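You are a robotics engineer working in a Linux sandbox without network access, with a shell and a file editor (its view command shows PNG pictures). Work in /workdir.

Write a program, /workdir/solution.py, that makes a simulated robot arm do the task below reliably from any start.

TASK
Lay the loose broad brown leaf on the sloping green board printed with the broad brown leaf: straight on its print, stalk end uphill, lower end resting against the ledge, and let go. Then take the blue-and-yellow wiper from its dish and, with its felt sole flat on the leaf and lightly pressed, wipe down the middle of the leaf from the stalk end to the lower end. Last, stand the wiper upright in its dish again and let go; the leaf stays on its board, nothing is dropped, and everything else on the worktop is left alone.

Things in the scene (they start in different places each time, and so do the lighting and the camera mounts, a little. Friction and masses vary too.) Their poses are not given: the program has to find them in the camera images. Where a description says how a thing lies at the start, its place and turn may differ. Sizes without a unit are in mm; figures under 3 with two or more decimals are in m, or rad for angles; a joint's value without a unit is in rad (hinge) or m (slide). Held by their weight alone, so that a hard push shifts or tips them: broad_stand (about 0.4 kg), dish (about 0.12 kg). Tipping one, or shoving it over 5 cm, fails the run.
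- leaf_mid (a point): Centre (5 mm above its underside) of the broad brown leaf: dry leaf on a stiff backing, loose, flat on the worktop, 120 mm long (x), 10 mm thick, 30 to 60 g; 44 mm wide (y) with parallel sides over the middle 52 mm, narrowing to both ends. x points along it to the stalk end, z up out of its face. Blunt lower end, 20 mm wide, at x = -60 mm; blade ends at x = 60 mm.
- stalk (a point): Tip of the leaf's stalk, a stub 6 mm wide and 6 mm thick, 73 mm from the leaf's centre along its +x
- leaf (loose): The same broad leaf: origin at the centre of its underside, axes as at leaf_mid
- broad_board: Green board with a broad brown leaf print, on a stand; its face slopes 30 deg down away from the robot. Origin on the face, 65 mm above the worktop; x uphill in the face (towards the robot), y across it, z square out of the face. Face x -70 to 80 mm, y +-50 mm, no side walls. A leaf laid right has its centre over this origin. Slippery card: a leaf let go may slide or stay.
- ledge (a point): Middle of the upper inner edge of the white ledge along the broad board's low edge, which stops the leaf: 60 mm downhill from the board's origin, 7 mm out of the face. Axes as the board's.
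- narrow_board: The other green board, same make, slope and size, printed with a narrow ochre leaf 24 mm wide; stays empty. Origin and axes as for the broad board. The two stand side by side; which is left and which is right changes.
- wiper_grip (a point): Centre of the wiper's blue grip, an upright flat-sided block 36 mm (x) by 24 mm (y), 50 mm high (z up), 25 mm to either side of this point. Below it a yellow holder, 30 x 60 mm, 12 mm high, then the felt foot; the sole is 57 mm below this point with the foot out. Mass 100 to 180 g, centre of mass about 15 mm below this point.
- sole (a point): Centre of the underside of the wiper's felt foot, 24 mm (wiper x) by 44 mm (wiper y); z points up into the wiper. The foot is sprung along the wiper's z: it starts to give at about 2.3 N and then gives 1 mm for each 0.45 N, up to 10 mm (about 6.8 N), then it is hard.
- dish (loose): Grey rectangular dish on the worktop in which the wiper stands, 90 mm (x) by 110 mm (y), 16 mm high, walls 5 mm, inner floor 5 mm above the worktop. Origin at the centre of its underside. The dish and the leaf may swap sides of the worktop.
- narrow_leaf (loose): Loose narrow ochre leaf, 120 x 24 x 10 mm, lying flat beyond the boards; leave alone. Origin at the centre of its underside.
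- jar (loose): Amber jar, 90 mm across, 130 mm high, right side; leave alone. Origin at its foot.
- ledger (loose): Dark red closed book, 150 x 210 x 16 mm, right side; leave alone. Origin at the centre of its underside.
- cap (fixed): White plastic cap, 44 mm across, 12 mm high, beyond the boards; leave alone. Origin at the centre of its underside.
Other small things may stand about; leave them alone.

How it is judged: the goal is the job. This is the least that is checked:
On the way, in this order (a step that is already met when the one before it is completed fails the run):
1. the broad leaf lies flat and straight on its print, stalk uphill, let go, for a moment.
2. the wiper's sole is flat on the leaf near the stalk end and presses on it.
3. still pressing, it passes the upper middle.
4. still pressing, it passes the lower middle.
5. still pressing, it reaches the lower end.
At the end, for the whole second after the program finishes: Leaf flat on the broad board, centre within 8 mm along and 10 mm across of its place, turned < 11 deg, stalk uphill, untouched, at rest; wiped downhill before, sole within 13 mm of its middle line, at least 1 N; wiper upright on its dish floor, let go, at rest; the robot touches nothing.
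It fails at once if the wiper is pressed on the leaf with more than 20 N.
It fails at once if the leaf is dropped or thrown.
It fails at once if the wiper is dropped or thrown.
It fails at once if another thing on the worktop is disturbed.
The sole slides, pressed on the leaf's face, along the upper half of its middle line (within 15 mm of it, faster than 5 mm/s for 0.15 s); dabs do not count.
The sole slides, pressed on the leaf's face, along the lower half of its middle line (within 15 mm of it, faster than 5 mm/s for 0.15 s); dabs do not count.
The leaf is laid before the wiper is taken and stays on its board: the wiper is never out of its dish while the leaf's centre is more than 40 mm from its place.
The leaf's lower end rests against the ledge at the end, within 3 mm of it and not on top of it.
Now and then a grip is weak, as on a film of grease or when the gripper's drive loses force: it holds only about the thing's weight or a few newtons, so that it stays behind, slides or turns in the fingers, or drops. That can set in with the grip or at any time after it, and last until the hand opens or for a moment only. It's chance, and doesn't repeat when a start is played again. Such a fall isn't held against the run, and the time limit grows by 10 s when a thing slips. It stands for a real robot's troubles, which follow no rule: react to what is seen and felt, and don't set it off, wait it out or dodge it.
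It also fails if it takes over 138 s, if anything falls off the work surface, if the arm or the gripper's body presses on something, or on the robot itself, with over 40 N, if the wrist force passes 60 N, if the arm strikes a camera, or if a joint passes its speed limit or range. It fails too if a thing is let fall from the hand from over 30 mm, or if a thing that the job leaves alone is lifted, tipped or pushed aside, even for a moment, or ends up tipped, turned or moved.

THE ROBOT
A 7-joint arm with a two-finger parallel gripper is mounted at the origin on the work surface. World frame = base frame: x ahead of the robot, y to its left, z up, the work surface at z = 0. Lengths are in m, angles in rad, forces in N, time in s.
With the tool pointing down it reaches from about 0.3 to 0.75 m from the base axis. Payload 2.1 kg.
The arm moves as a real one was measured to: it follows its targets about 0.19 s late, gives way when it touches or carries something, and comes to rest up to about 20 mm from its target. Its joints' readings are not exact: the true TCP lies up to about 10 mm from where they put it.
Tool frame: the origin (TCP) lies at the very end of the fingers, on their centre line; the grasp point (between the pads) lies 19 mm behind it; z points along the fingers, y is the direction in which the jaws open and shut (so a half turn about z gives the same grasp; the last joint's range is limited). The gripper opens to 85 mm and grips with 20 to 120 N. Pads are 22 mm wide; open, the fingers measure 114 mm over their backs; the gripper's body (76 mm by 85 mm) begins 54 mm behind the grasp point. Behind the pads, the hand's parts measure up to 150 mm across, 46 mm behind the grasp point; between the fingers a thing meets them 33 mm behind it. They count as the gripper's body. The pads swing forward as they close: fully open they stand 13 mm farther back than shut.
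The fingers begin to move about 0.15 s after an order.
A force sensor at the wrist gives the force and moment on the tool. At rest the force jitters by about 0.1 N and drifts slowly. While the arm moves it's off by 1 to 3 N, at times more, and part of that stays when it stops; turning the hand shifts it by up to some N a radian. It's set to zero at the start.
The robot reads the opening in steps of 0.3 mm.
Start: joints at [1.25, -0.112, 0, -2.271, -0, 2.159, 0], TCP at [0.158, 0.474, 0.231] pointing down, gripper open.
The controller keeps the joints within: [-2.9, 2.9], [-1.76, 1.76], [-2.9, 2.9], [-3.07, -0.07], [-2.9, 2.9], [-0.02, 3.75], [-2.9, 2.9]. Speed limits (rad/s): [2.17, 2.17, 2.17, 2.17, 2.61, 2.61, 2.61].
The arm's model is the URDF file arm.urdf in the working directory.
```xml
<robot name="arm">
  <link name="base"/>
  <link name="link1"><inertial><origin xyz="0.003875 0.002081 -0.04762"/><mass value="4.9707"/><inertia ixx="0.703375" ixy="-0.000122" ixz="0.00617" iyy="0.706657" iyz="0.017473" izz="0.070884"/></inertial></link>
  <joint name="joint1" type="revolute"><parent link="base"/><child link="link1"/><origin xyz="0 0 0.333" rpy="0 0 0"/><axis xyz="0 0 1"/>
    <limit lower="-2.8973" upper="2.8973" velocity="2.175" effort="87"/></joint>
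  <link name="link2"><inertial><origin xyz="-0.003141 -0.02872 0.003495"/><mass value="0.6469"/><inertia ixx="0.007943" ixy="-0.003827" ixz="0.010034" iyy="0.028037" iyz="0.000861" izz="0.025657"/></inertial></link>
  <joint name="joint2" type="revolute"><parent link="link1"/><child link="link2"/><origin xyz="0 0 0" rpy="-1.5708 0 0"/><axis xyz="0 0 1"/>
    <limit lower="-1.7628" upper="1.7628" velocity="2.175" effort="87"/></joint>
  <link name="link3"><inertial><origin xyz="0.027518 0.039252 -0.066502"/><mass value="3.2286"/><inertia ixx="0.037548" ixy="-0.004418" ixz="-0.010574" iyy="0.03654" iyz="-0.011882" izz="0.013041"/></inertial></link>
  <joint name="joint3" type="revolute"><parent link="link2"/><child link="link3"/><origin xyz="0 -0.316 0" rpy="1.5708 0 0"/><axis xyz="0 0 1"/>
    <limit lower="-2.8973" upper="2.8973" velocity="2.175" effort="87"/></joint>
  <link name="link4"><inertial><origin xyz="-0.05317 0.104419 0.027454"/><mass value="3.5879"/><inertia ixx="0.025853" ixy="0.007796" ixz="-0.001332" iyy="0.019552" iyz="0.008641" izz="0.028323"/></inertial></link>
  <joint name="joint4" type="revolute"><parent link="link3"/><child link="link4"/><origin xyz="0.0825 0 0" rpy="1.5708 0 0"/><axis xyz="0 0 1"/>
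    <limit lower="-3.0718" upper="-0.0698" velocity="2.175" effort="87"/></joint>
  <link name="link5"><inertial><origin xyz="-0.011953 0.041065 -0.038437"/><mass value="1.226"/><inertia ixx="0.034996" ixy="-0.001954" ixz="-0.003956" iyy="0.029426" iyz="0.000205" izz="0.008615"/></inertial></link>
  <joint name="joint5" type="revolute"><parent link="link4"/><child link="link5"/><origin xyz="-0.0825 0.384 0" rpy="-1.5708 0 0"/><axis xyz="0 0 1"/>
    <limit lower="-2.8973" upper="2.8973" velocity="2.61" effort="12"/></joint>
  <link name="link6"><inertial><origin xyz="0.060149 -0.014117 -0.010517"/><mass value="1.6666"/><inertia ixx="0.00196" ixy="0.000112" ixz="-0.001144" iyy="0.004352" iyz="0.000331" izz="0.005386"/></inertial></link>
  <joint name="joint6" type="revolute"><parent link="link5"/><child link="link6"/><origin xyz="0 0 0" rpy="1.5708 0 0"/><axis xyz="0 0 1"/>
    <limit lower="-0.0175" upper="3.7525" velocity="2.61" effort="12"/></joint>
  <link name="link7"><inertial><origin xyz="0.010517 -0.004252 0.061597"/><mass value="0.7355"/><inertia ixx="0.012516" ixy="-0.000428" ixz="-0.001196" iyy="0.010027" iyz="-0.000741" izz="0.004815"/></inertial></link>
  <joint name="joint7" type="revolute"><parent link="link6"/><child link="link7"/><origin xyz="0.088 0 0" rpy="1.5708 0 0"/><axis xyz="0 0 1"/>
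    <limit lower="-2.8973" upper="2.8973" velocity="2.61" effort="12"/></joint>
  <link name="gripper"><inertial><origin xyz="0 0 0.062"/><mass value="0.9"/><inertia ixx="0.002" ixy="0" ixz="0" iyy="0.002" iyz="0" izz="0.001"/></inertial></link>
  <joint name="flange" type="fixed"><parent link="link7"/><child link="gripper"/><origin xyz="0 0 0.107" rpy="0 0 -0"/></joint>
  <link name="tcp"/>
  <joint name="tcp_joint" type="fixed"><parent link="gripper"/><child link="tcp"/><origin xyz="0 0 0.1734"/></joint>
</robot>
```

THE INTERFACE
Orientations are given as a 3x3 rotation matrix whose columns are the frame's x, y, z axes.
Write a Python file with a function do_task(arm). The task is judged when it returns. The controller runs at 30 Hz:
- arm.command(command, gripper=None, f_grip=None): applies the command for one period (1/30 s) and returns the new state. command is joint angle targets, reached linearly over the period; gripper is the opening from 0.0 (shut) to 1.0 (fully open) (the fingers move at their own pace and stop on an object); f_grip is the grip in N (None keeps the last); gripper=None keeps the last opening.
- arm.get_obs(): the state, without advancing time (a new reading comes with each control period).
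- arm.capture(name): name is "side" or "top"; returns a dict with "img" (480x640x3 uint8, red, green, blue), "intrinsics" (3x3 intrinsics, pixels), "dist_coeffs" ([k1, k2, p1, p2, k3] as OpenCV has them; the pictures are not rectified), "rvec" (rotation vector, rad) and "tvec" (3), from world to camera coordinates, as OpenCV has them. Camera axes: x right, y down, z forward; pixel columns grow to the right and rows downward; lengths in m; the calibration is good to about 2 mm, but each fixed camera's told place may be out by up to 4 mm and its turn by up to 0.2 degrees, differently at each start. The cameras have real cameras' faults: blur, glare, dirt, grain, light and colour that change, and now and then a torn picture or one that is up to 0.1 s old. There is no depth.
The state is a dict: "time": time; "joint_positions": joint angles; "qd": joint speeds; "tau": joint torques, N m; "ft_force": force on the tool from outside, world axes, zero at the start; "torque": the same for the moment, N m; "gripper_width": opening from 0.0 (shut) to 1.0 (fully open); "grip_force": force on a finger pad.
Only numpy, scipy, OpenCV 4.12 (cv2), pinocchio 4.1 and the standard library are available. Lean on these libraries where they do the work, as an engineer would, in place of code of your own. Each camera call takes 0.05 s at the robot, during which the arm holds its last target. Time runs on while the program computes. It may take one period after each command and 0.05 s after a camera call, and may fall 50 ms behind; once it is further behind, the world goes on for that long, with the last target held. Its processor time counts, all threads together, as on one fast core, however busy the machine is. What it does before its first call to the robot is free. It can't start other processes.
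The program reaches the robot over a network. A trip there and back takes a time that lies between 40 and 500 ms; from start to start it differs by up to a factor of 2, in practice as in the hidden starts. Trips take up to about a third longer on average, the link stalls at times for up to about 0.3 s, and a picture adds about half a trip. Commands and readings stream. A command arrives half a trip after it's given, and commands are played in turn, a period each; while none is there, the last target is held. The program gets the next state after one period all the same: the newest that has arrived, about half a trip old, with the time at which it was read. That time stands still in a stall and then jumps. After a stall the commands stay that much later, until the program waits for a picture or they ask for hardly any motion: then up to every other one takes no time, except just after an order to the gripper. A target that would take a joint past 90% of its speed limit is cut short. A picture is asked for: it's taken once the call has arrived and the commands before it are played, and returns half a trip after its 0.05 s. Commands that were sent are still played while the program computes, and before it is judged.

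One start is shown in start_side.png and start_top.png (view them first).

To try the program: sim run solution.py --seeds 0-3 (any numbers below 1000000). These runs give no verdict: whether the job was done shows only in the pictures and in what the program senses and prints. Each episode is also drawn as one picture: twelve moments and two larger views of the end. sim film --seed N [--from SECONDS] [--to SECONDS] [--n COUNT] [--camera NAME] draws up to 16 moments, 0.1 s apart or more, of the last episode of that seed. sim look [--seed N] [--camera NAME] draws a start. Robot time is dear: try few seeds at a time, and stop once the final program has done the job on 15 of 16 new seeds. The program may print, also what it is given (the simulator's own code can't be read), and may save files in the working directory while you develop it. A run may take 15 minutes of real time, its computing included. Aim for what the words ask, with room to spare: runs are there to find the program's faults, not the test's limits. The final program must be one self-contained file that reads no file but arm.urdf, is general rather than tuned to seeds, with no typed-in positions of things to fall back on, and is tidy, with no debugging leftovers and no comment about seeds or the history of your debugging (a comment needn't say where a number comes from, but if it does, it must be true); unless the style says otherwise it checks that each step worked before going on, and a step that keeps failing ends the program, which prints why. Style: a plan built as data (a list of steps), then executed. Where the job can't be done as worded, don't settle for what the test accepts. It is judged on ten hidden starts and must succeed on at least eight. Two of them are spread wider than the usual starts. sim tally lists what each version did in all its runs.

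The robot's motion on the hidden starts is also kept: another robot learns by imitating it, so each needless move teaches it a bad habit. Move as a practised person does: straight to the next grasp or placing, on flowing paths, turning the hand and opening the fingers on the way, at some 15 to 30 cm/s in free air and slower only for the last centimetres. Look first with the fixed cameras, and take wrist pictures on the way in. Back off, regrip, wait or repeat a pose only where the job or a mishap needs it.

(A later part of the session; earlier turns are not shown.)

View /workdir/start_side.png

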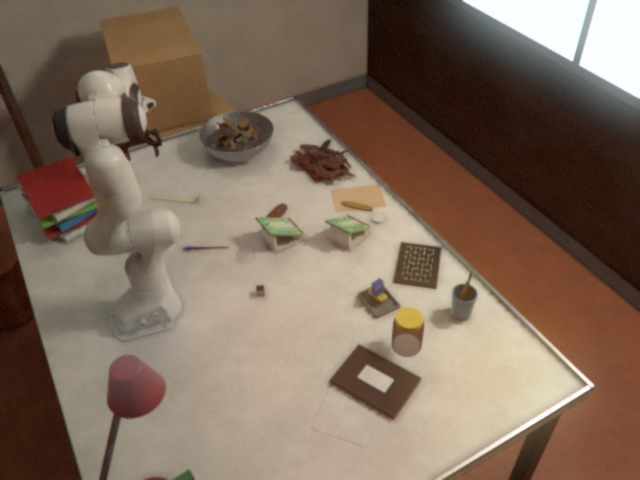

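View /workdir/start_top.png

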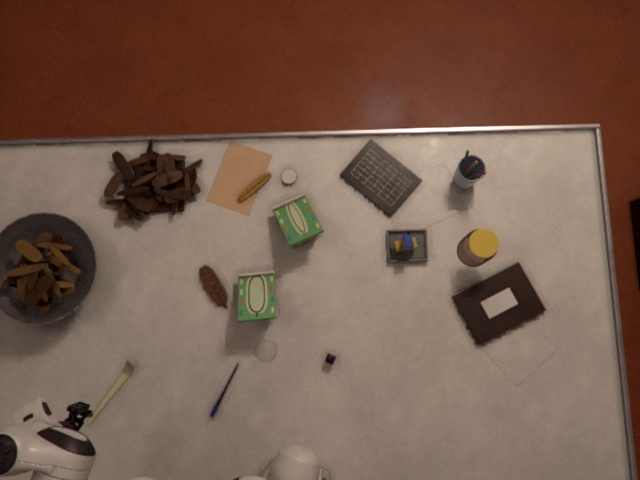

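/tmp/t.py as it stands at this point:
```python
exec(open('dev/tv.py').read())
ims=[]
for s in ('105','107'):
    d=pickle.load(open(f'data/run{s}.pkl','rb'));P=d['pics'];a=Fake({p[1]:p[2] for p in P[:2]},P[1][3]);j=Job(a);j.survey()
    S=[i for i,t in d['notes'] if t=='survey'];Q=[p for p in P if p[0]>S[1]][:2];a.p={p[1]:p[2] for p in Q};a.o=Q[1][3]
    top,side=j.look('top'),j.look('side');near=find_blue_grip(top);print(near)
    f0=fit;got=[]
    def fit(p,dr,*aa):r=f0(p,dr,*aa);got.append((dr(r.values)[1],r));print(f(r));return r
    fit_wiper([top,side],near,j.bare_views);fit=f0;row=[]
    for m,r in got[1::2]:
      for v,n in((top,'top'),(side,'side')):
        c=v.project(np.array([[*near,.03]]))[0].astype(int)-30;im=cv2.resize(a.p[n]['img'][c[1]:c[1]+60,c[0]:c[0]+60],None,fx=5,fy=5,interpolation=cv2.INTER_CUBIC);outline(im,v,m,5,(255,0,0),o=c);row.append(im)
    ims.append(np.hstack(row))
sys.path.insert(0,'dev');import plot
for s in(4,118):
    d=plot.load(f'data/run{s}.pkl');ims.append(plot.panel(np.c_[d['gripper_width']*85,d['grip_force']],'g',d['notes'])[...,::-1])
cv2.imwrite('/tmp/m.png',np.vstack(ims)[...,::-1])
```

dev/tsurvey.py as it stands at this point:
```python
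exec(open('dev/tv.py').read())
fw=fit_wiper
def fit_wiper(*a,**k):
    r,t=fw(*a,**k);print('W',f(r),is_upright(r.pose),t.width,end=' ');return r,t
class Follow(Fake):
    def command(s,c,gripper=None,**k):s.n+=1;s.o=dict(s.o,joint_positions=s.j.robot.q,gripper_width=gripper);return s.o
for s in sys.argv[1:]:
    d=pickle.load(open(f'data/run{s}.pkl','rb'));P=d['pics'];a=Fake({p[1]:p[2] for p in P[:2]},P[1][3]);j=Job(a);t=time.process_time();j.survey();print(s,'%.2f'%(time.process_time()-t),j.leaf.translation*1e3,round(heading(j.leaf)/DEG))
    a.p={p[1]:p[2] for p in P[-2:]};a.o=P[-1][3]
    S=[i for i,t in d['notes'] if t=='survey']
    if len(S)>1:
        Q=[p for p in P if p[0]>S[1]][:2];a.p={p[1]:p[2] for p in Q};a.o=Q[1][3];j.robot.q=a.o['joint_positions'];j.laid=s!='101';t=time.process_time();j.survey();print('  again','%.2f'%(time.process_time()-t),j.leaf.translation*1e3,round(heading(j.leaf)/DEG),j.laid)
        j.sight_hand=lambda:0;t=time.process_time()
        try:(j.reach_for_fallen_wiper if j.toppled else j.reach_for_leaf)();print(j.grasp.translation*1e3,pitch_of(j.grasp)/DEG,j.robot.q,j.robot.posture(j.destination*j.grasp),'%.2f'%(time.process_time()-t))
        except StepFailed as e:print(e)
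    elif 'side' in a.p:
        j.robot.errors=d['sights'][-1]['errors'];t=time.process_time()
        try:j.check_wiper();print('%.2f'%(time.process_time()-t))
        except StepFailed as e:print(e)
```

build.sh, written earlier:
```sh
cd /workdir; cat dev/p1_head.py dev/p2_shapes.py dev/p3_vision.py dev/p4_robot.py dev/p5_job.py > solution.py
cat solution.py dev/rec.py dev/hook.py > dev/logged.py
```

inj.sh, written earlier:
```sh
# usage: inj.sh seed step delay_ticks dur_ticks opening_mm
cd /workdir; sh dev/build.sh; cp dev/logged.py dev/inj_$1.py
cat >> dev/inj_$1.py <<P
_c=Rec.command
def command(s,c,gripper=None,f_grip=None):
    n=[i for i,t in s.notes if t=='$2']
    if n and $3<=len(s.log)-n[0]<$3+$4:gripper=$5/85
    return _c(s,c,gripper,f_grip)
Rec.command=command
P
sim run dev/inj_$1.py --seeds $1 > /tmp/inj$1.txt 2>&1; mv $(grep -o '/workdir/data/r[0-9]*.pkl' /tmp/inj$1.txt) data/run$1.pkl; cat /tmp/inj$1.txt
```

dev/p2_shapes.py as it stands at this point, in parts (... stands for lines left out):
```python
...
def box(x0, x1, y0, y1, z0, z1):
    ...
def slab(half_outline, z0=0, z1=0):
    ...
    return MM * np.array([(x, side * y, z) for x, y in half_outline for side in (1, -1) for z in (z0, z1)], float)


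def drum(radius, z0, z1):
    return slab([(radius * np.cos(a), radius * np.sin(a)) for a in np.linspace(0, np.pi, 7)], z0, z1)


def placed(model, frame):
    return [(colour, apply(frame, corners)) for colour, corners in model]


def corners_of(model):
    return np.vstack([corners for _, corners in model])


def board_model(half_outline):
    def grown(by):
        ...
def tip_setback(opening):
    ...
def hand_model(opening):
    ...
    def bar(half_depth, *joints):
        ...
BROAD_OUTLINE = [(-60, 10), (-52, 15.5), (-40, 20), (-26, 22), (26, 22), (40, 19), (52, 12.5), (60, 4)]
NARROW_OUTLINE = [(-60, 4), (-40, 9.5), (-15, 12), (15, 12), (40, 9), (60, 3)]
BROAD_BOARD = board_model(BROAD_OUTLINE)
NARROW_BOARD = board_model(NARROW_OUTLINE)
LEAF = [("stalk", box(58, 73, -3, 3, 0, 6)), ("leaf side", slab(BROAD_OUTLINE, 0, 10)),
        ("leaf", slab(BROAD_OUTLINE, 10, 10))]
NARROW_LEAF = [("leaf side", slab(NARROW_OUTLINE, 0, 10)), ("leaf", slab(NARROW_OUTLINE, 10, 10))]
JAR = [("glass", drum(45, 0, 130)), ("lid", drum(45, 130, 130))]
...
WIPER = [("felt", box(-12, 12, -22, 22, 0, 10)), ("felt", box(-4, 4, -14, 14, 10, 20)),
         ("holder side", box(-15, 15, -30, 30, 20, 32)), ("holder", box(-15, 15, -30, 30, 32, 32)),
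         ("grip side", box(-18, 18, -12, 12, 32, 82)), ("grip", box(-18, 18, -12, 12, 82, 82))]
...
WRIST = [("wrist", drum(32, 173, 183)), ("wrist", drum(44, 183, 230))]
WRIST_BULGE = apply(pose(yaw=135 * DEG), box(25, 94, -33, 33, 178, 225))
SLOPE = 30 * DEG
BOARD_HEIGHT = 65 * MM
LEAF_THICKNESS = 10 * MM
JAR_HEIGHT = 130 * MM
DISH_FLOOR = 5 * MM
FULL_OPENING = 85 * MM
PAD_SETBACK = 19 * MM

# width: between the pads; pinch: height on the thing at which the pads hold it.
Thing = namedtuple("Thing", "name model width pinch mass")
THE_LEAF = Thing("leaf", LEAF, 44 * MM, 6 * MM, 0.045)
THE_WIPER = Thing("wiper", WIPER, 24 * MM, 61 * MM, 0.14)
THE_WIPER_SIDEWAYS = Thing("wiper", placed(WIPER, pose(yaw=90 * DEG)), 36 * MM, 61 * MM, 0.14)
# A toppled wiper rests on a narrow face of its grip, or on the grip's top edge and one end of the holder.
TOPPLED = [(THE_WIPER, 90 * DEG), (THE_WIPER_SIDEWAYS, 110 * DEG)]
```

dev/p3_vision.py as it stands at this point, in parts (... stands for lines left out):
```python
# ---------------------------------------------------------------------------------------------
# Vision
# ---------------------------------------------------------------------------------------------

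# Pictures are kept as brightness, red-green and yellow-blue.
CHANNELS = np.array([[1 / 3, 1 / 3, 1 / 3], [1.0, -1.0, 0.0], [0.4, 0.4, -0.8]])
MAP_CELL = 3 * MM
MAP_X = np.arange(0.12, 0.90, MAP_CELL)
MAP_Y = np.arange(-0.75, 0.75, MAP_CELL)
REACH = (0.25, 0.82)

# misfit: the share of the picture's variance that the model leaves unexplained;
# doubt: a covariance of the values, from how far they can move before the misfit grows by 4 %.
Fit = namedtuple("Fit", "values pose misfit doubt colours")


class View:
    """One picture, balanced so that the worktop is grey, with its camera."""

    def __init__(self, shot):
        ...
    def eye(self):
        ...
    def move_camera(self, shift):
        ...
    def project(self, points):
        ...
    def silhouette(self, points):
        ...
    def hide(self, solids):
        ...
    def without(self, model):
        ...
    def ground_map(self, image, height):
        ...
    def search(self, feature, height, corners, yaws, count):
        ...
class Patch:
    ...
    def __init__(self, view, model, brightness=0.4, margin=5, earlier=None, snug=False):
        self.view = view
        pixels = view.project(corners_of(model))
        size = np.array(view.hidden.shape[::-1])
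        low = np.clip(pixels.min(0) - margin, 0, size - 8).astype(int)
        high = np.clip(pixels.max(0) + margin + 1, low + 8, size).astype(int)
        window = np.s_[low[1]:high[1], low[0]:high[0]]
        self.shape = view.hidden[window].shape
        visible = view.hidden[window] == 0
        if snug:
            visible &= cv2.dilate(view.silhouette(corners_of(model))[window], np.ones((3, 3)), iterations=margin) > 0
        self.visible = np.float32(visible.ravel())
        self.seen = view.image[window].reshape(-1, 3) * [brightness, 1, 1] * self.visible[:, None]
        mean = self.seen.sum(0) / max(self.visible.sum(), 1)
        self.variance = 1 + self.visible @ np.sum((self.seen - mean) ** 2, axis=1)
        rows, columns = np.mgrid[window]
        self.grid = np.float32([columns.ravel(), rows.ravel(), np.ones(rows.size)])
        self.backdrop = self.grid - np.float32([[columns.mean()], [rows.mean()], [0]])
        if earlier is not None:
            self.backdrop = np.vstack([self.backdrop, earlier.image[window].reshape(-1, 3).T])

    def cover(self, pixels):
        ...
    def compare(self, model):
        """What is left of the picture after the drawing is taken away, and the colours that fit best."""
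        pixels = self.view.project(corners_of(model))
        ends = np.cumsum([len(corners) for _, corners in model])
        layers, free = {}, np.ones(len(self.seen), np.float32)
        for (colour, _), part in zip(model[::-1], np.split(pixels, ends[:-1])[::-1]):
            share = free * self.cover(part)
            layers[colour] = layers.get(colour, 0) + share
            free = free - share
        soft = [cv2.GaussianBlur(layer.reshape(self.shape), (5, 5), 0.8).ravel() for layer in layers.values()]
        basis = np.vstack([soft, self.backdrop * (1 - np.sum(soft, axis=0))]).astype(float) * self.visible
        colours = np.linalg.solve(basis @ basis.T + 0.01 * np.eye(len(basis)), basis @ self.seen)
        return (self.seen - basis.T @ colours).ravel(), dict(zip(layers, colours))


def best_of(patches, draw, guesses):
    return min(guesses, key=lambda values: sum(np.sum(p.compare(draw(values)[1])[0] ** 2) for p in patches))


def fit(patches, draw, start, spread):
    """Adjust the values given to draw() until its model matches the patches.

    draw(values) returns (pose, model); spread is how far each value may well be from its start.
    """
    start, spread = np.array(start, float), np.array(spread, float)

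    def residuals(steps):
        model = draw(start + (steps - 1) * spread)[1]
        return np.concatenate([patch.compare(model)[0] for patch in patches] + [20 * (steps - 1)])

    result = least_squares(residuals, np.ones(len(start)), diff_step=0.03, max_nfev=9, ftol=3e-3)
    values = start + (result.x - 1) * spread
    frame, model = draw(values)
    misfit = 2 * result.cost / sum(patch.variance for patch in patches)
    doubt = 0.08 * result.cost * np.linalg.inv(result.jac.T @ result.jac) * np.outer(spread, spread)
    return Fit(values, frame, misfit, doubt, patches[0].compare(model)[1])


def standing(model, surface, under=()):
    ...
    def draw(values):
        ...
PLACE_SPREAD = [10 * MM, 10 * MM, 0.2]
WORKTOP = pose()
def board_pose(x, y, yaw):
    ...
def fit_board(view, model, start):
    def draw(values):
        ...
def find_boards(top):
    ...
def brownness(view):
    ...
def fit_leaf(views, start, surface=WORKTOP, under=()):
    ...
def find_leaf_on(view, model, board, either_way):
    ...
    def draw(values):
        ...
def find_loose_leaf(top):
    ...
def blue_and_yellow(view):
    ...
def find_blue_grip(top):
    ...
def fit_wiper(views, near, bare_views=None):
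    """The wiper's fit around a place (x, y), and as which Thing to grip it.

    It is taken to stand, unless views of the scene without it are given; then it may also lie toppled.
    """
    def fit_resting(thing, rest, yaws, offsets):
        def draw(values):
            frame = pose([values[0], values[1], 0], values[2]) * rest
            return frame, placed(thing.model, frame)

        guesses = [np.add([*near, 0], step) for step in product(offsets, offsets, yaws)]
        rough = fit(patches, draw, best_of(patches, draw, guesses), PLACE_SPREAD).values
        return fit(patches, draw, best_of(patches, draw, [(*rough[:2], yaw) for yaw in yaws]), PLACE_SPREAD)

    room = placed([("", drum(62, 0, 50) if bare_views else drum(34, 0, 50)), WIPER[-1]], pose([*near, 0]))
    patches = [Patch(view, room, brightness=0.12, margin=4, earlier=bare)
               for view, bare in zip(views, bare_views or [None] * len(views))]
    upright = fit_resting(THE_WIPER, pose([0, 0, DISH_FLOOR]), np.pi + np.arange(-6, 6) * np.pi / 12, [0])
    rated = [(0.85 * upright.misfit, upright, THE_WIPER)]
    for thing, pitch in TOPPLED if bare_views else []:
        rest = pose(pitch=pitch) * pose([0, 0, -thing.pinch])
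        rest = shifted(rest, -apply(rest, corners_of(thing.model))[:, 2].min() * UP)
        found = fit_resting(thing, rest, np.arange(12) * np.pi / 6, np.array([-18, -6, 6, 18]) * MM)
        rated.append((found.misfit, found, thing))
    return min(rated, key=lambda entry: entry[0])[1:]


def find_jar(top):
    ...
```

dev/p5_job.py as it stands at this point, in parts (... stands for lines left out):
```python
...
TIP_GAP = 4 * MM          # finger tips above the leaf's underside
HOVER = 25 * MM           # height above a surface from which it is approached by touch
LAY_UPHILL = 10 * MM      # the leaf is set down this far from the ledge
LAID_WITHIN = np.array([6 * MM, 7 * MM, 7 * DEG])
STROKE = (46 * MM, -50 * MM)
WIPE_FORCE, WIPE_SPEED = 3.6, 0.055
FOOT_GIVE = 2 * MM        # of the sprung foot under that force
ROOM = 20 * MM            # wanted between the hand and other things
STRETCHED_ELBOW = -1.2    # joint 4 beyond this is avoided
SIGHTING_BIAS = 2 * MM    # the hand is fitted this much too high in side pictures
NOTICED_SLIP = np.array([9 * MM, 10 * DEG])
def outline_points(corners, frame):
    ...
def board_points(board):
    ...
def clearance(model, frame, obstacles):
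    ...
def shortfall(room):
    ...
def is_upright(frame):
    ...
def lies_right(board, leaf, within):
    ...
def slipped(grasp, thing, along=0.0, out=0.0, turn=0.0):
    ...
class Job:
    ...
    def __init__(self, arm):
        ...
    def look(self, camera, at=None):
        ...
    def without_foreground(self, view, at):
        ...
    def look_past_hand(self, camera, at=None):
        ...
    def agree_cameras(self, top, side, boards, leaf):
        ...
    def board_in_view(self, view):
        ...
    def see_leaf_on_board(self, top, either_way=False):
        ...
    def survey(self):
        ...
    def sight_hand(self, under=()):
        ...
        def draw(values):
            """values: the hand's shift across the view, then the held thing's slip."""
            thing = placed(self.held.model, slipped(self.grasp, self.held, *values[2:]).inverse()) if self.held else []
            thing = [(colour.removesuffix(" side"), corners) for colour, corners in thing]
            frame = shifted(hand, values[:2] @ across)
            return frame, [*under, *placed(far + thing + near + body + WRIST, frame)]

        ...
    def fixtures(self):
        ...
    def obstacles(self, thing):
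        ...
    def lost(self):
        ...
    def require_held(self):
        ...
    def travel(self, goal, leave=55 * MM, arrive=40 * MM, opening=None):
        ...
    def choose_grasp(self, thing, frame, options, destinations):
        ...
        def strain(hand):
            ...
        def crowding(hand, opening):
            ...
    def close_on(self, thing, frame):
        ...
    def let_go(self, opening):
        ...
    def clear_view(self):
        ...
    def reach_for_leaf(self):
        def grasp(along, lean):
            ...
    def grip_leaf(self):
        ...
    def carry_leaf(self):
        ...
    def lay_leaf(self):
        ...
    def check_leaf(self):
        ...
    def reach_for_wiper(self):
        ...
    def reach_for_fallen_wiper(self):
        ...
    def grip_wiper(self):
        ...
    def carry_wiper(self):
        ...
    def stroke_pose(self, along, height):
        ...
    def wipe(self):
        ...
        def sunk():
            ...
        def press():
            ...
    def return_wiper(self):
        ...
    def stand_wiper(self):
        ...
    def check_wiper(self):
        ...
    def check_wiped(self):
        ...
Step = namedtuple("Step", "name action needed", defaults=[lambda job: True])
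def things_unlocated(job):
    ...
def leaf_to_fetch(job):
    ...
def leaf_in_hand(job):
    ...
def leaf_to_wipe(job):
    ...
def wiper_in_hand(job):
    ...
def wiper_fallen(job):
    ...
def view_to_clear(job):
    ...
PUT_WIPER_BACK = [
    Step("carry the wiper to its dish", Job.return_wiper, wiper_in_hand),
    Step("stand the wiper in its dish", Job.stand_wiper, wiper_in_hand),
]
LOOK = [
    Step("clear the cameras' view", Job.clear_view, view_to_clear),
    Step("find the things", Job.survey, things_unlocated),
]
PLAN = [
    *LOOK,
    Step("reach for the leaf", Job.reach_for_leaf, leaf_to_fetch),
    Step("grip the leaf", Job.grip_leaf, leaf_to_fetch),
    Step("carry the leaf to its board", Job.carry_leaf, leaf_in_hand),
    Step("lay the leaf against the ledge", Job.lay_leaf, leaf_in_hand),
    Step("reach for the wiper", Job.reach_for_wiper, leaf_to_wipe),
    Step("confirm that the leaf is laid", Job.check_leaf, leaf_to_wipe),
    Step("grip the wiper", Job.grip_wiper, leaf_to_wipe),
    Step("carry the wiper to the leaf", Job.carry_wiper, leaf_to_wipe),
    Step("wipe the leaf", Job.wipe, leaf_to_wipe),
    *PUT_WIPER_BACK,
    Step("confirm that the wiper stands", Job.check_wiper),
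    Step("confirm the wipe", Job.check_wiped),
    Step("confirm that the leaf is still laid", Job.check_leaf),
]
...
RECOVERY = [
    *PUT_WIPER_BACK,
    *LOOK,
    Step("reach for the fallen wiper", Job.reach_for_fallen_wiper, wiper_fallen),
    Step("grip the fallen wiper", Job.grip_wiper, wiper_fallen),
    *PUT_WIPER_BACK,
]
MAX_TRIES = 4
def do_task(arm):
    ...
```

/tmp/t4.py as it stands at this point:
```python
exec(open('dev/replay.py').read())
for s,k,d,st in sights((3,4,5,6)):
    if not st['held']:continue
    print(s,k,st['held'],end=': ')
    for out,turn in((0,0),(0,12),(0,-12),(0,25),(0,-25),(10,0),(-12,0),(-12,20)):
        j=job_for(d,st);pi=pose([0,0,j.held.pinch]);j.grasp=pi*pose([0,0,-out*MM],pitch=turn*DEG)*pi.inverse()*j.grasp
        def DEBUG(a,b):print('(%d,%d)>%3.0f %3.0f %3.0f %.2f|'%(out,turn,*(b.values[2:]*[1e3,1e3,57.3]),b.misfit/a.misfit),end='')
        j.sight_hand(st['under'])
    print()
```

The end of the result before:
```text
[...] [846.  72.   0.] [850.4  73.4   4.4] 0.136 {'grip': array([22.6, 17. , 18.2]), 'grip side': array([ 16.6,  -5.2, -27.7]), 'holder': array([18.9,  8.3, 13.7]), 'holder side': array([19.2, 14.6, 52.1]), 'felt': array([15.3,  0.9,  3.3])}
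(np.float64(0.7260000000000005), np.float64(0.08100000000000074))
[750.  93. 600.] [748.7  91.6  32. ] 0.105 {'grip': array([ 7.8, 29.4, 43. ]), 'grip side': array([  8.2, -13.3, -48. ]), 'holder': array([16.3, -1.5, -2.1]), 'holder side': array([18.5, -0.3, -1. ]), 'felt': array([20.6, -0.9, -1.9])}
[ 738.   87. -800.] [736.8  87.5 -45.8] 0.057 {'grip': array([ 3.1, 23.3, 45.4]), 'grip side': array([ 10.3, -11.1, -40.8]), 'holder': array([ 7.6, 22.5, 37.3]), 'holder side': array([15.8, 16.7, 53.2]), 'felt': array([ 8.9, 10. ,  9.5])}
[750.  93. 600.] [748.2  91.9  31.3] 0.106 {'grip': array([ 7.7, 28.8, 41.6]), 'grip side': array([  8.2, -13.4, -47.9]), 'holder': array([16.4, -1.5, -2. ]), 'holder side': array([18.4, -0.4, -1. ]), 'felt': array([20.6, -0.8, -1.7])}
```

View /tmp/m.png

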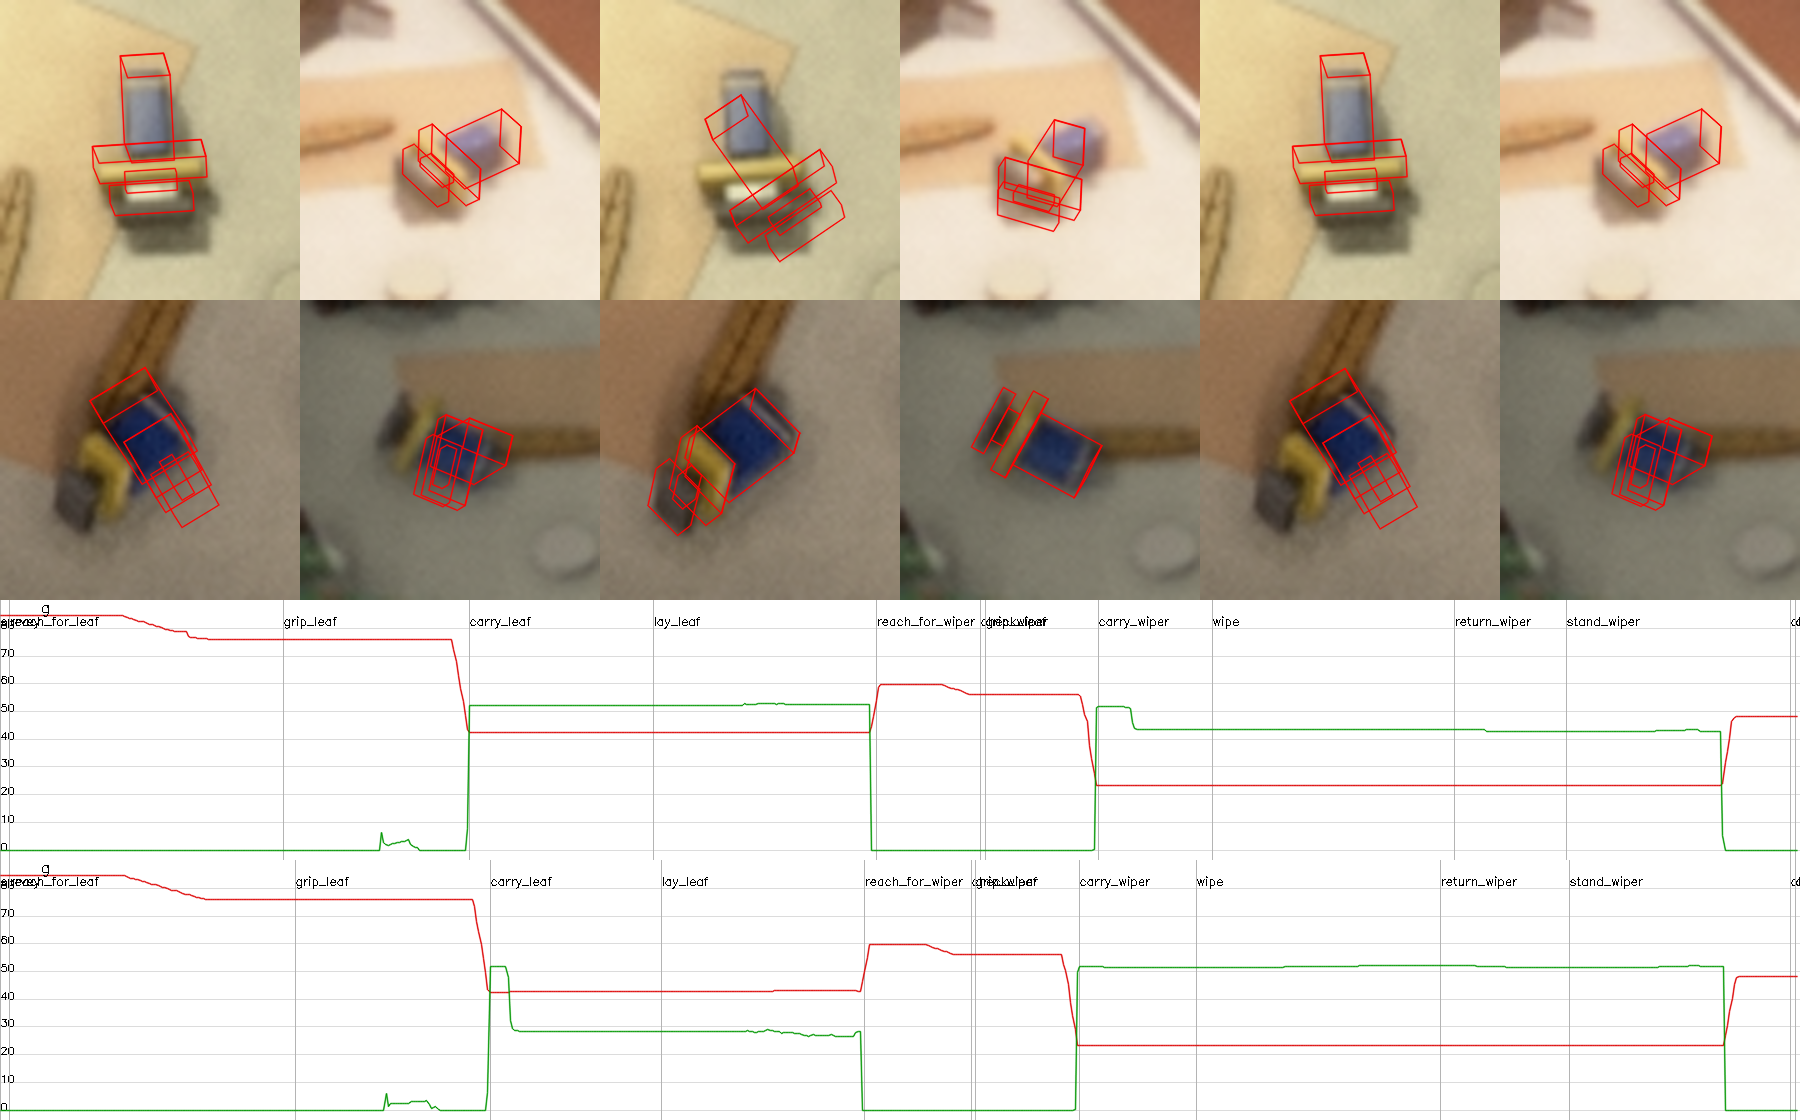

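```bash
cd /workdir; python3 - <<'E'
def rep(s,a,b):
    assert a in s,a
    return s.replace(a,b)
p='dev/p2_shapes.py';s=open(p).read()
s=rep(s,"def corners_of(",'''def unshaded(model):
    """The model without separate colours for its upper faces, for drawing it from any side."""
    return [(colour, corners) for colour, corners in model if np.ptp(corners[:, 2]) > 0]


def corners_of(''')
s=rep(s,'Thing("leaf", LEAF,','Thing("leaf", unshaded(LEAF),');s=rep(s,'Thing("wiper", WIPER,','Thing("wiper", unshaded(WIPER),');s=rep(s,"placed(WIPER, pose(yaw=90","placed(unshaded(WIPER), pose(yaw=90")
open(p,'w').write(s)
p='dev/p3_vision.py';s=open(p).read()
s=rep(s,"def fit_resting(thing,","def fit_resting(model,");s=rep(s,"placed(thing.model, frame)","placed(model, frame)");s=rep(s,"fit_resting(THE_WIPER,","fit_resting(WIPER,");s=rep(s,"fit_resting(thing, rest","fit_resting(thing.model, rest")
open(p,'w').write(s)
p='dev/p5_job.py';s=open(p).read()
s=rep(s,'''            thing = [(colour.removesuffix(" side"), corners) for colour, corners in thing]\n''','')
open(p,'w').write(s)
E
sh dev/build.sh; python3 /tmp/t.py;OMP_NUM_THREADS=1 python3 dev/tsurvey.py 101 105 107 3 4 5 6 109 112 116 118
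```

```text
(np.float64(0.8160000000000006), np.float64(0.06600000000000072))
[816.   65.6 180.6] 0.219
[816.   65.6 180.1] 0.219
[796.7  52.3 190.9] 0.250
[797.3  51.7 191.6] 0.250
[798.   49.5 209. ] 0.206
[797.2  50.9 206.7] 0.204
(np.float64(0.7260000000000005), np.float64(0.08100000000000074))
[724.   77.1 241.3] 0.145
[723.8  77.  241.2] 0.145
[733.9  88.5  26.9] 0.171
[733.7  88.7  27.6] 0.171
[743.1  75.9 301. ] 0.160
[742.9  76.  300.4] 0.160
W [388.2 375.5 176.4] 0.066 True 0.024 101 0.37 [ 357.5 -398.9    0. ] 61
W [388.1 375.3 176.4] 0.039 True 0.024   again 0.70 [ 525.3 -229.8    0. ] 121 False
[-20.    0.    1.9] 0.0 [-0.4  0.5 -0.  -2.1 -0.   2.5  0.6] [-0.2  0.9 -0.  -1.1 -0.1  1.5 -0.2] 0.18
W [484.2 303.9 192.6] 0.098 True 0.024 105 0.37 [ 435.3 -406.     0. ] 70
W [816.   65.6 180.1] 0.219 True 0.024   again 0.43 [594.5 110.1  65.2] -179 True
[-6.5  0.  43.1] 19.999999999999996 [ 0.1  0.8 -0.  -1.4 -0.   2.5  0.1] [ 0.6  0.3 -0.1 -2.4 -0.6  3.   0.9] 0.10
W [ 558.3 -390.1  177.6] 0.092 True 0.024 107 0.36 [508.4 256.4   0. ] 60
W [723.8  77.  241.2] 0.145 True 0.024   again 0.42 [538.4  53.8  65.2] -176 True
[ 0.  0. 42.] 0.0 [ 0.1  0.7 -0.  -1.4 -0.   2.1 -1. ] [-0.6  0.6 -0.  -1.7 -0.   2.3 -0.6] 0.03
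W [ 486.1 -311.8  138.4] 0.125 True 0.024 3 0.36 [550.9 211.8   0. ] -71
W [ 485.8 -310.4  142.3] 0.084 True 0.024 0.15
W [568.3 225.1 218.8] 0.109 True 0.024 4 0.37 [ 479.9 -374.5    0. ] 67
W [570.4 226.7 212.2] 0.200 True 0.024 0.14
W [ 603.7 -332.8  182. ] 0.087 True 0.024 5 0.35 [468. 352.   0.] -27
W [ 599.7 -333.3  180.2] 0.078 True 0.024 0.16
W [453.1 279.1 160.6] 0.116 True 0.024 6 0.35 [ 476.9 -235.3    0. ] 133
W [454.9 274.4 161.8] 0.067 True 0.024 0.15
W [ 386.5 -263.2  229.7] 0.086 True 0.024 109 0.35 [519.  418.1   0. ] 132
W [ 386.7 -260.4  234.3] 0.091 True 0.024 0.16
W [ 537.1 -297.8  162.8] 0.109 True 0.024 112 0.36 [585.6 237.7   0. ] -83
W [ 536.7 -294.5  161. ] 0.063 True 0.024 0.15
W [387.3 296.2 224.2] 0.101 True 0.024 116 0.37 [ 590.  -320.9    0. ] 123
W [390.6 294.6 225.8] 0.143 True 0.024 0.13
W [456.8 191.6 204.6] 0.143 True 0.024 118 0.37 [ 458.3 -439.3    0. ] 96
W [458.5 186.9 200. ] 0.080 True 0.024 0.16
```

```bash
cd /workdir; cat > dev/tslip.py <<'E'
exec(open('dev/replay.py').read())
f0=fit;R=[]
def fit(*a):r=f0(*a);R.append(r);return r
E_=[];fa=0;miss=0;n=0
for s,k,d,st in sights(sys.argv[1:]):
    if st['held']!='wiper':continue
    print(s,k,end=': ')
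    for out,turn in((0,0),(0,18),(0,-18),(12,-28),(-12,20)):
        j=job_for(d,st);j.robot.errors=st['errors'].copy();j.grasp=slipped(j.grasp,j.held,0,-out*MM,-turn*DEG);R.clear()
        t=j.sight_hand(st['under']);a,b=R;print('(%d,%d)>%3.0f %3.0f %3.0f %.2f %d|'%(out,turn,*(b.values[2:]*[1e3,1e3,57.3]),b.misfit/a.misfit,t),end='');E_.append(b.values[4]*57.3-turn);fa+=t and not turn;miss+=bool(turn) and not t
    print()
print('rms',np.sqrt(np.mean(np.square(E_))),'false',fa,'miss',miss)
E
export OMP_NUM_THREADS=1; python3 dev/tslip.py 3 4 5 6 109 112 116 118 | tail -1
python3 - <<'E'
def rep(s,a,b):
    assert a in s,a
    return s.replace(a,b)
p='dev/p3_vision.py';s=open(p).read()
s=rep(s,'''        colours = np.linalg.solve(basis @ basis.T + 0.01 * np.eye(len(basis)), basis @ self.seen)
        return (self.seen - basis.T @ colours).ravel(), dict(zip(layers, colours))
''','''        known = [(i, KNOWN_COLOURS[name.split()[0]]) for i, name in enumerate(layers) if name.split()[0] in KNOWN_COLOURS]
        basis = np.hstack([basis, KNOWN_WEIGHT * np.eye(len(basis))[:, [i for i, _ in known]]])
        seen = np.vstack([self.seen, *(KNOWN_WEIGHT * self.gains * colour for _, colour in known)])
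        colours = np.linalg.solve(basis @ basis.T + 0.01 * np.eye(len(basis)), basis @ seen)
        return (seen - basis.T @ colours).ravel()
''')
s=rep(s,"taken away, and the colours that fit best.","taken away in the colours that fit best.")
s=rep(s,"        self.seen = view.image[window].reshape(-1, 3) * [brightness, 1, 1] *","        self.gains = np.array([brightness, 1, 1])\n        self.seen = view.image[window].reshape(-1, 3) * self.gains *")
s=rep(s,"p.compare(draw(values)[1])[0]","p.compare(draw(values)[1])");s=rep(s,"patch.compare(model)[0]","patch.compare(model)")
s=rep(s,'''    frame, model = draw(values)
    misfit''','''    misfit''');s=rep(s,"Fit(values, frame, misfit, doubt, patches[0].compare(model)[1])","Fit(values, draw(values)[0], misfit, doubt)");s=rep(s,"misfit doubt colours","misfit doubt")
s=rep(s,"MAP_CELL = 3","""# The wiper's parts are drawn towards their usual colours, so that they cannot stand in for other things.
KNOWN_COLOURS = {"grip": (85, -10, -45), "holder": (110, 15, 50), "felt": (75, 0, 0)}
KNOWN_WEIGHT = 3.0
MAP_CELL = 3""")
s=rep(s,"REACH = (0.25, 0.82)","REACH = (0.25, 0.85)")
s=rep(s,"np.array([-18, -6, 6, 18])","np.array([-16, -8, 0, 8, 16])")
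open(p,'w').write(s)
E
sh dev/build.sh;python3 dev/tslip.py 3 4 5 6 109 112 116 118;  python3 dev/tsurvey.py 101 105 107 3 4 5 6 109 112 116 118
```

```text
rms 3.4575220896254306 false 0 miss 1
3 3: (0,0)> -1  -0  -4 0.99 0|(0,18)> -0  -1  14 0.89 1|(0,-18)> -1   0 -23 0.76 1|(12,-28)>  4  10 -32 0.55 1|(-12,20)>  3 -12  16 0.72 1|
3 4: (0,0)>  4  -3   1 0.99 0|(0,18)>  5  -2  18 0.84 1|(0,-18)>  3  -6 -17 0.97 1|(12,-28)>  6   3 -28 0.92 1|(-12,20)> -4  25  11 0.82 1|
4 3: (0,0)> -2  -1   2 1.00 0|(0,18)> -1  -1  22 0.92 1|(0,-18)> -2   0 -15 0.93 1|(12,-28)>  1  11 -31 0.82 1|(-12,20)>  2 -12  22 0.76 1|
4 4: (0,0)> -0  -0   0 1.00 0|(0,18)> -0  -1  20 0.97 1|(0,-18)> -0  -1 -16 0.97 1|(12,-28)>  2  10 -34 0.90 1|(-12,20)>  2 -12  16 0.81 1|
5 3: (0,0)> -3   1   3 1.00 0|(0,18)> -3  -0  21 0.83 1|(0,-18)> -3   2 -15 0.90 1|(12,-28)>  3  13 -27 0.68 1|(-12,20)>  1 -11  23 0.63 1|
5 4: (0,0)> -3  -0  -1 1.00 0|(0,18)> -2  -1  19 0.89 1|(0,-18)> -3   0 -18 0.87 1|(12,-28)>  1  11 -31 0.71 1|(-12,20)>  1 -13  19 0.65 1|
6 3: (0,0)> -0   0  -4 0.99 0|(0,18)> -0   0  13 0.97 1|(0,-18)>  0   0 -23 0.86 1|(12,-28)>  5  11 -33 0.71 1|(-12,20)>  4 -11  15 0.82 1|
6 4: (0,0)> -0   6  -0 0.95 0|(0,18)> -2   4  18 0.80 1|(0,-18)>  1   5 -18 0.75 1|(12,-28)>  7  15 -28 0.69 1|(-12,20)>  1  -4  20 0.76 1|
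109 2: (0,0)>  2   5  -2 0.90 0|(0,18)>  1   5  16 0.75 1|(0,-18)>  4   4 -20 0.74 1|(12,-28)> 10  14 -31 0.52 1|(-12,20)>  5  -6  18 0.70 1|
109 3: (0,0)> -0  -6  -6 0.98 0|(0,18)>  2  -6  13 0.95 1|(0,-18)> -2  -7 -25 0.87 1|(12,-28)>  2   4 -38 0.71 1|(-12,20)>  5 -17  13 0.81 1|
112 2: (0,0)>  1   0  -1 1.00 0|(0,18)>  1   1  18 0.75 1|(0,-18)>  1   0 -18 0.73 1|(12,-28)>  7  11 -28 0.52 1|(-12,20)>  5 -10  19 0.69 1|
112 3: (0,0)> -2   1  -1 1.00 0|(0,18)> -2   0  17 0.76 1|(0,-18)> -2   2 -19 0.74 1|(12,-28)>  4  12 -29 0.59 1|(-12,20)>  2 -11  19 0.66 1|
116 2: (0,0)> -2   0   1 1.00 0|(0,18)> -2  -1  20 0.82 1|(0,-18)> -2   1 -17 0.87 1|(12,-28)>  3  11 -28 0.67 1|(-12,20)>  2 -12  22 0.60 1|
116 3: (0,0)> -3   2  -6 0.99 0|(0,18)> -3   1  14 0.99 1|(0,-18)> -2   3 -22 0.93 1|(12,-28)>  3  14 -34 0.76 1|(-12,20)> -1 -11  13 0.90 1|
118 2: (0,0)> -1  -2   3 0.98 0|(0,18)> -1  -3  20 0.80 1|(0,-18)> -2  -2 -16 0.89 1|(12,-28)>  2   9 -27 0.76 1|(-12,20)>  3 -14  22 0.70 1|
118 3: (0,0)> -0   2  -0 0.99 0|(0,18)>  0   5  23 0.89 1|(0,-18)>  1   2 -18 0.84 1|(12,-28)>  5  13 -29 0.64 1|(-12,20)>  3 -10  19 0.75 1|
rms 3.4138470124792297 false 0 miss 0
W [388.3 375.7 176. ] 0.071 True 0.024 101 0.40 [ 357.5 -398.9    0. ] 61
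W [388.2 375.7 175.7] 0.050 True 0.024   again 0.83 [ 525.3 -229.8    0. ] 121 False
[-20.    0.    1.9] 0.0 [-0.4  0.5 -0.  -2.1 -0.   2.5  0.6] [-0.2  0.9 -0.  -1.1 -0.1  1.5 -0.2] 0.18
W [484.5 304.6 192.5] 0.168 True 0.024 105 0.39 [ 435.3 -406.     0. ] 70
W [847.7  73.3   3. ] 0.227 False 0.024   again 0.60 [594.5 110.1  65.2] -179 True
the wiper is out of reach
W [ 558.5 -390.2  178. ] 0.116 True 0.024 107 0.37 [508.4 256.4   0. ] 60
W [724.2  77.1 240.9] 0.197 True 0.024   again 0.58 [538.4  53.8  65.2] -176 True
[ 0.  0. 42.] 0.0 [ 0.1  0.7 -0.  -1.4 -0.   2.1 -1. ] [-0.6  0.7 -0.  -1.7 -0.   2.3 -0.6] 0.03
W [ 486.4 -312.1  138.7] 0.160 True 0.024 3 0.35 [550.9 211.8   0. ] -71
W [ 485.  -310.1  145.9] 0.157 True 0.024 0.22
W [568.6 225.5 219.2] 0.142 True 0.024 4 0.35 [ 479.9 -374.5    0. ] 67
W [569.7 225.9 213. ] 0.273 True 0.024 0.19
W [ 603.9 -333.1  181.2] 0.114 True 0.024 5 0.34 [468. 352.   0.] -27
W [ 600.1 -332.9  179.8] 0.119 True 0.024 0.23
W [453.2 279.6 161.3] 0.140 True 0.024 6 0.37 [ 476.9 -235.3    0. ] 133
W [454.3 271.6 160.7] 0.091 True 0.024 0.24
W [ 386.7 -263.6  230.1] 0.123 True 0.024 109 0.39 [519.  418.1   0. ] 132
W [ 386.7 -260.3  234.7] 0.103 True 0.024 0.23
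W [ 537.4 -298.   162.2] 0.134 True 0.024 112 0.39 [585.6 237.7   0. ] -83
W [ 536.9 -294.1  160.9] 0.091 True 0.024 0.22
W [387.5 296.6 224.9] 0.138 True 0.024 116 0.40 [ 590.  -320.9    0. ] 123
W [390.7 294.8 225.7] 0.169 True 0.024 0.21
W [457. 192. 204.] 0.194 True 0.024 118 0.40 [ 458.3 -439.3    0. ] 96
W [458.6 187.4 198. ] 0.142 True 0.024 0.21
```

```bash
cd /workdir; sh dev/inj.sh 101 carry_leaf 32 10 50; sh dev/inj.sh 111 carry_wiper 24 10 29; sh dev/inj.sh 110 return_wiper 32 10 29
```

```text
seed 101: ran (49.76 s, 2.53 s of it while the program computed)
  peaks (forces smoothed over 0.04 s; joint_speed as a share of its limit): {'wrist_N': 10.06, 'joint_speed': 0.72}
  printed:
      0.0 survey    WIPER [388.3 375.7 176. ] 0.071 up
       board [ 575.1 -155.2   65. ] leaf [ 357.5 -398.9    0. ] 61 wiper [388.3 375.7   5. ] 176 shift [-0.6 -4.7  0. ]
      1.4 reach_for_leaf    grasp [0.  0.  1.9] 0 76.0
       sight [ 2.8 -0.8] 0.101 e [-2.   2.1 -4.3] track [-0.4  0.2  0.4]
      6.0 grip_leaf    feel 0.6 [-0.4 -0.   0.6]
      8.7 carry_leaf e [-1.9  2.2 -4.8] track [-0.6  1.6  1.9]
    Could not carry the leaf to its board: the leaf slipped out of the fingers.
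     11.6 clear_view  13.9 survey    LEAF None board moved [0. 0. 0.]
       LEAF None board moved [0. 0. 0.]
       WIPER [388.2 375.7 175.9] 0.05 up
       board [ 575.1 -155.2   65. ] leaf [ 505.1 -235.2    0. ] 100 wiper [388.2 375.7   5. ] 176 shift [-0.6 -4.7  0. ]
     15.9 reach_for_leaf    grasp [-9.   0.   1.9] 0 76.0
       sight [ 0.6 -0.9] 0.074 e [-2.9  2.5 -5.2] track [0.1 1.1 0.3]
     18.4 grip_leaf    feel -0.3 [ 0.5 -0.7 -0.3]
     21.2 carry_leaf    sight [0.2 0.9 0.1] 0.066    sight [ 0.4  1.5 -0.7  1.3  1.8] 0.065 e [-2.6  2.8 -4.6] track [-0.6 -0.1  1.2]
     24.1 lay_leaf    feel 1.8 [-0.5 -1.2  1.8]
     27.3 reach_for_wiper    grasp [-5.2  0.  42.7] 16 56.0
     30.2 check_leaf    LEAF [-0.1 -1.7  1.8] board moved [ 0.6  0.  -0.3]
     31.0 grip_wiper  32.6 carry_wiper    sight [0.4 0.1 1.1] 0.070    sight [ 0.4 -0.1  0.7 -0.5 -1.8] 0.069 e [-2.8  3.1 -4.5] track [-0.8 -0.9  0.1]
     36.2 wipe    feel 1.7 [-2.2 -1.5  1.2]
     39.9 return_wiper    sight [-6.5 -4.9  0.1] 0.206    sight [-6.7 -5.   0.4 -0.2  0.5] 0.206 e [-1.6 -1.7 -8.9] track [ 0.3 -1.2 -0.5]
     43.5 stand_wiper    feel -4.4 [-0.1  1.  -4.6]
     46.9 check_wiper    WIPER [390.1 368.8 170.4] 0.058 up
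     47.6 check_wiped  47.6 check_leaf    LEAF [-0.1 -1.6  1.7] board moved [-0.6  0.  -0.1]
    The leaf is laid and wiped, and the wiper is back in its dish.
     48.3 FILE /workdir/data/r8064004170.pkl
seed 101 drawn, picture: /workdir/pics/film_27_101.png
1 run
seed 111: ran (62.07 s, 3.44 s of it while the program computed)
  peaks (forces smoothed over 0.04 s; joint_speed as a share of its limit): {'wrist_N': 8.93, 'joint_speed': 0.69}
  printed:
      0.0 survey    WIPER [413.4 371.1 200.9] 0.106 up
       board [588.4 145.1  65. ] leaf [ 505.8 -313.4    0. ] 60 wiper [413.4 371.1   5. ] -159 shift [6.1 9.3 0. ]
      1.6 reach_for_leaf    grasp [0.  0.  1.9] 0 76.0
       sight [2.5 0.1] 0.079 e [-1.1  2.4 -4.2] track [-0.7 -0.1  0.6]
      6.1 grip_leaf    feel 1.2 [ 0.8 -0.1  1.2]
      9.0 carry_leaf    sight [-0.5  1.2  2.8] 0.038    sight [-0.1  2.3  2.3  3.4  0.6] 0.035 e [-0.3  3.2 -4.8] track [-0.9 -0.9  1.6]
     12.3 lay_leaf    feel 2.3 [-0.6  2.3  2.3]
     15.6 reach_for_wiper    grasp [-5.2  0.  42.7] 16 56.0
     17.8 check_leaf    LEAF [-0.1  2.2  0.3] board moved [ 0.2  0.  -0.1]
     18.5 grip_wiper  20.2 carry_wiper Could not carry the wiper to the leaf: the wiper slipped out of the fingers.
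     22.1 clear_view  24.2 survey    LEAF [-0.6  2.2  0.4] board moved [-0.1  0.   0. ]
       WIPER [503.6 253.5 201.2] 0.094 up
       board [588.5 145.2  65. ] leaf [589.1 143.   64.7] -177 wiper [503.6 253.5   5. ] -159 shift [6.1 9.3 0. ]
     26.1 reach_for_fallen_wiper    grasp [-14.6   0.   48.8] 50 52.00000000000001
       sight [-0.6  1.6] 0.090 e [ 1.2  3.4 -3.9] track [ 1.1  0.6 -0.1]
     29.9 grip_wiper  31.5 return_wiper    sight [-7.9  0.2  3.3] 0.107    sight [-1.4 -0.2 -4.3  9.   0.7] 0.090 e [ 3.8  0.7 -5.7] track [0.5 0.3 0. ]
     34.1 stand_wiper    feel 3.7 [-4.4  1.3  0.6]
     37.3 clear_view  39.6 survey    LEAF [-0.5  2.2  0.3] board moved [-0.  -0.1 -0. ]
       WIPER [420.2 367.9 199.1] 0.083 up
       board [588.5 145.1  65. ] leaf [589.  142.9  64.7] -177 wiper [420.2 367.9   5. ] -161 shift [6.1 9.3 0. ]
     41.5 reach_for_wiper    grasp [-5.2  0.  42.7] 16 56.0
     43.4 check_leaf    LEAF [-0.2  2.1  0.3] board moved [ 0.  0. -0.]
     44.1 grip_wiper  45.7 carry_wiper    sight [ 2.2 -1.8 -2.3] 0.035    sight [ 2.5 -1.  -2.7  2.3  1.4] 0.033 e [-0.5  2.6 -6.7] track [-0.3 -2.7  0.5]
     48.6 wipe    feel 2.0 [-1.8  2.8  1.6]
     52.4 return_wiper    sight [-1.1 -0.3 -0.7] 0.137    sight [-0.   0.6 -1.1  2.9  1. ] 0.135 e [ 0.9  0.1 -7.7] track [ 0.6 -1.1  0. ]
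     55.3 stand_wiper    feel -1.6 [-0.9  1.1 -2. ]
     58.9 check_wiper    WIPER [415.9 367.  196.5] 0.085 up
     59.8 check_wiped  59.8 check_leaf    LEAF [-0.   2.3  0.6] board moved [-1.1 -0.3 -0.1]
    The leaf is laid and wiped, and the wiper is back in its dish.
     60.6 FILE /workdir/data/r8113985940.pkl
seed 111 drawn, picture: /workdir/pics/film_28_111.png
1 run
seed 110: ran (52.8 s, 2.74 s of it while the program computed)
  peaks (forces smoothed over 0.04 s; joint_speed as a share of its limit): {'wrist_N': 13.32, 'joint_speed': 0.7}
  printed:
      0.0 survey    WIPER [ 543.2 -397.2  179.9] 0.142 up
       board [614.1 -12.6  65. ] leaf [407.2 266.7   0. ] -59 wiper [ 543.2 -397.2    5. ] 180 shift [14.5 -4.9  0. ]
      1.5 reach_for_leaf    grasp [0.  0.  1.9] 0 76.0
       sight [ 8.7 -7.8] 0.089 e [-10.8   2.5  -6.4] track [ 0.7 -1.1  0.3]
      4.2 grip_leaf    feel -1.9 [ 0.2  0.7 -1.9]
      7.3 carry_leaf    sight [1.9 0.4 2.1] 0.092    sight [ 2.1  2.5 -1.7 11.3  3.8] 0.076 e [-8.4  6.  -3.6] track [-1.3 -1.2  1.8]
     10.5 lay_leaf    feel -12.3 [  0.   -0.8 -12.3]
     15.2 reach_for_wiper    grasp [-7.7  0.  43.6] 24 56.0
     17.6 check_leaf    LEAF [ 0.5  2.  -0.3] board moved [0.2 0.  0.1]
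     18.3 grip_wiper  20.0 carry_wiper    sight [ 0.6 -1.7 -1.5] 0.062    sight [ 0.7 -1.8 -2.2  0.1 -2.3] 0.062 e [-9.9  6.  -5. ] track [-0.6  0.6  0.5]
     23.1 wipe    feel 0.1 [-1.4 -0.9 -0.5]
     27.2 return_wiper Could not carry the wiper to its dish: the wiper slipped out of the fingers.
     29.5 clear_view  31.6 survey    LEAF [-0.3  1.9 -0.3] board moved [-1.8  0.1 -0. ]
       WIPER [ 511.9 -237.9  177.5] 0.219 0.024
       board [612.5 -12.5  65. ] leaf [612.7 -14.4  64.9] -180 wiper [ 572.8 -240.5   18. ] 178 shift [14.5 -4.9  0. ]
     33.8 reach_for_fallen_wiper    grasp [ 6.9  0.  55.2] -50 52.00000000000001
       sight [-0.2  1.1] 0.110 e [-5.3  6.3 -4.2] track [ 1.3  0.8 -0.2]
     36.8 grip_wiper  38.5 return_wiper    sight [-0.9  0.5  0.7] 0.101    sight [-1.5  0.2 -0.4 -4.   0.7] 0.097 e [-3.1  6.3 -4.1] track [0.5 0.5 0.5]
     41.9 stand_wiper    feel -0.9 [ 0.2  0.1 -1.6]
     45.5 clear_view  47.6 survey    LEAF [ 0.2  1.8 -0.3] board moved [-0.1 -0.  -0. ]
       WIPER [ 544.1 -396.   181.2] 0.087 up
       board [612.4 -12.5  65. ] leaf [612.3 -14.3  65.1] -180 wiper [ 544.1 -396.     5. ] -179 shift [14.5 -4.9  0. ]
     49.6 check_wiper    WIPER [ 545.6 -394.2  178.5] 0.079 up
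     50.5 check_wiped  50.5 check_leaf    LEAF [ 0.2  1.8 -0.3] board moved [ 0. -0. -0.]
    The leaf is laid and wiped, and the wiper is back in its dish.
     51.3 FILE /workdir/data/r8167268293.pkl
seed 110 drawn, picture: /workdir/pics/film_29_110.png
1 run
```

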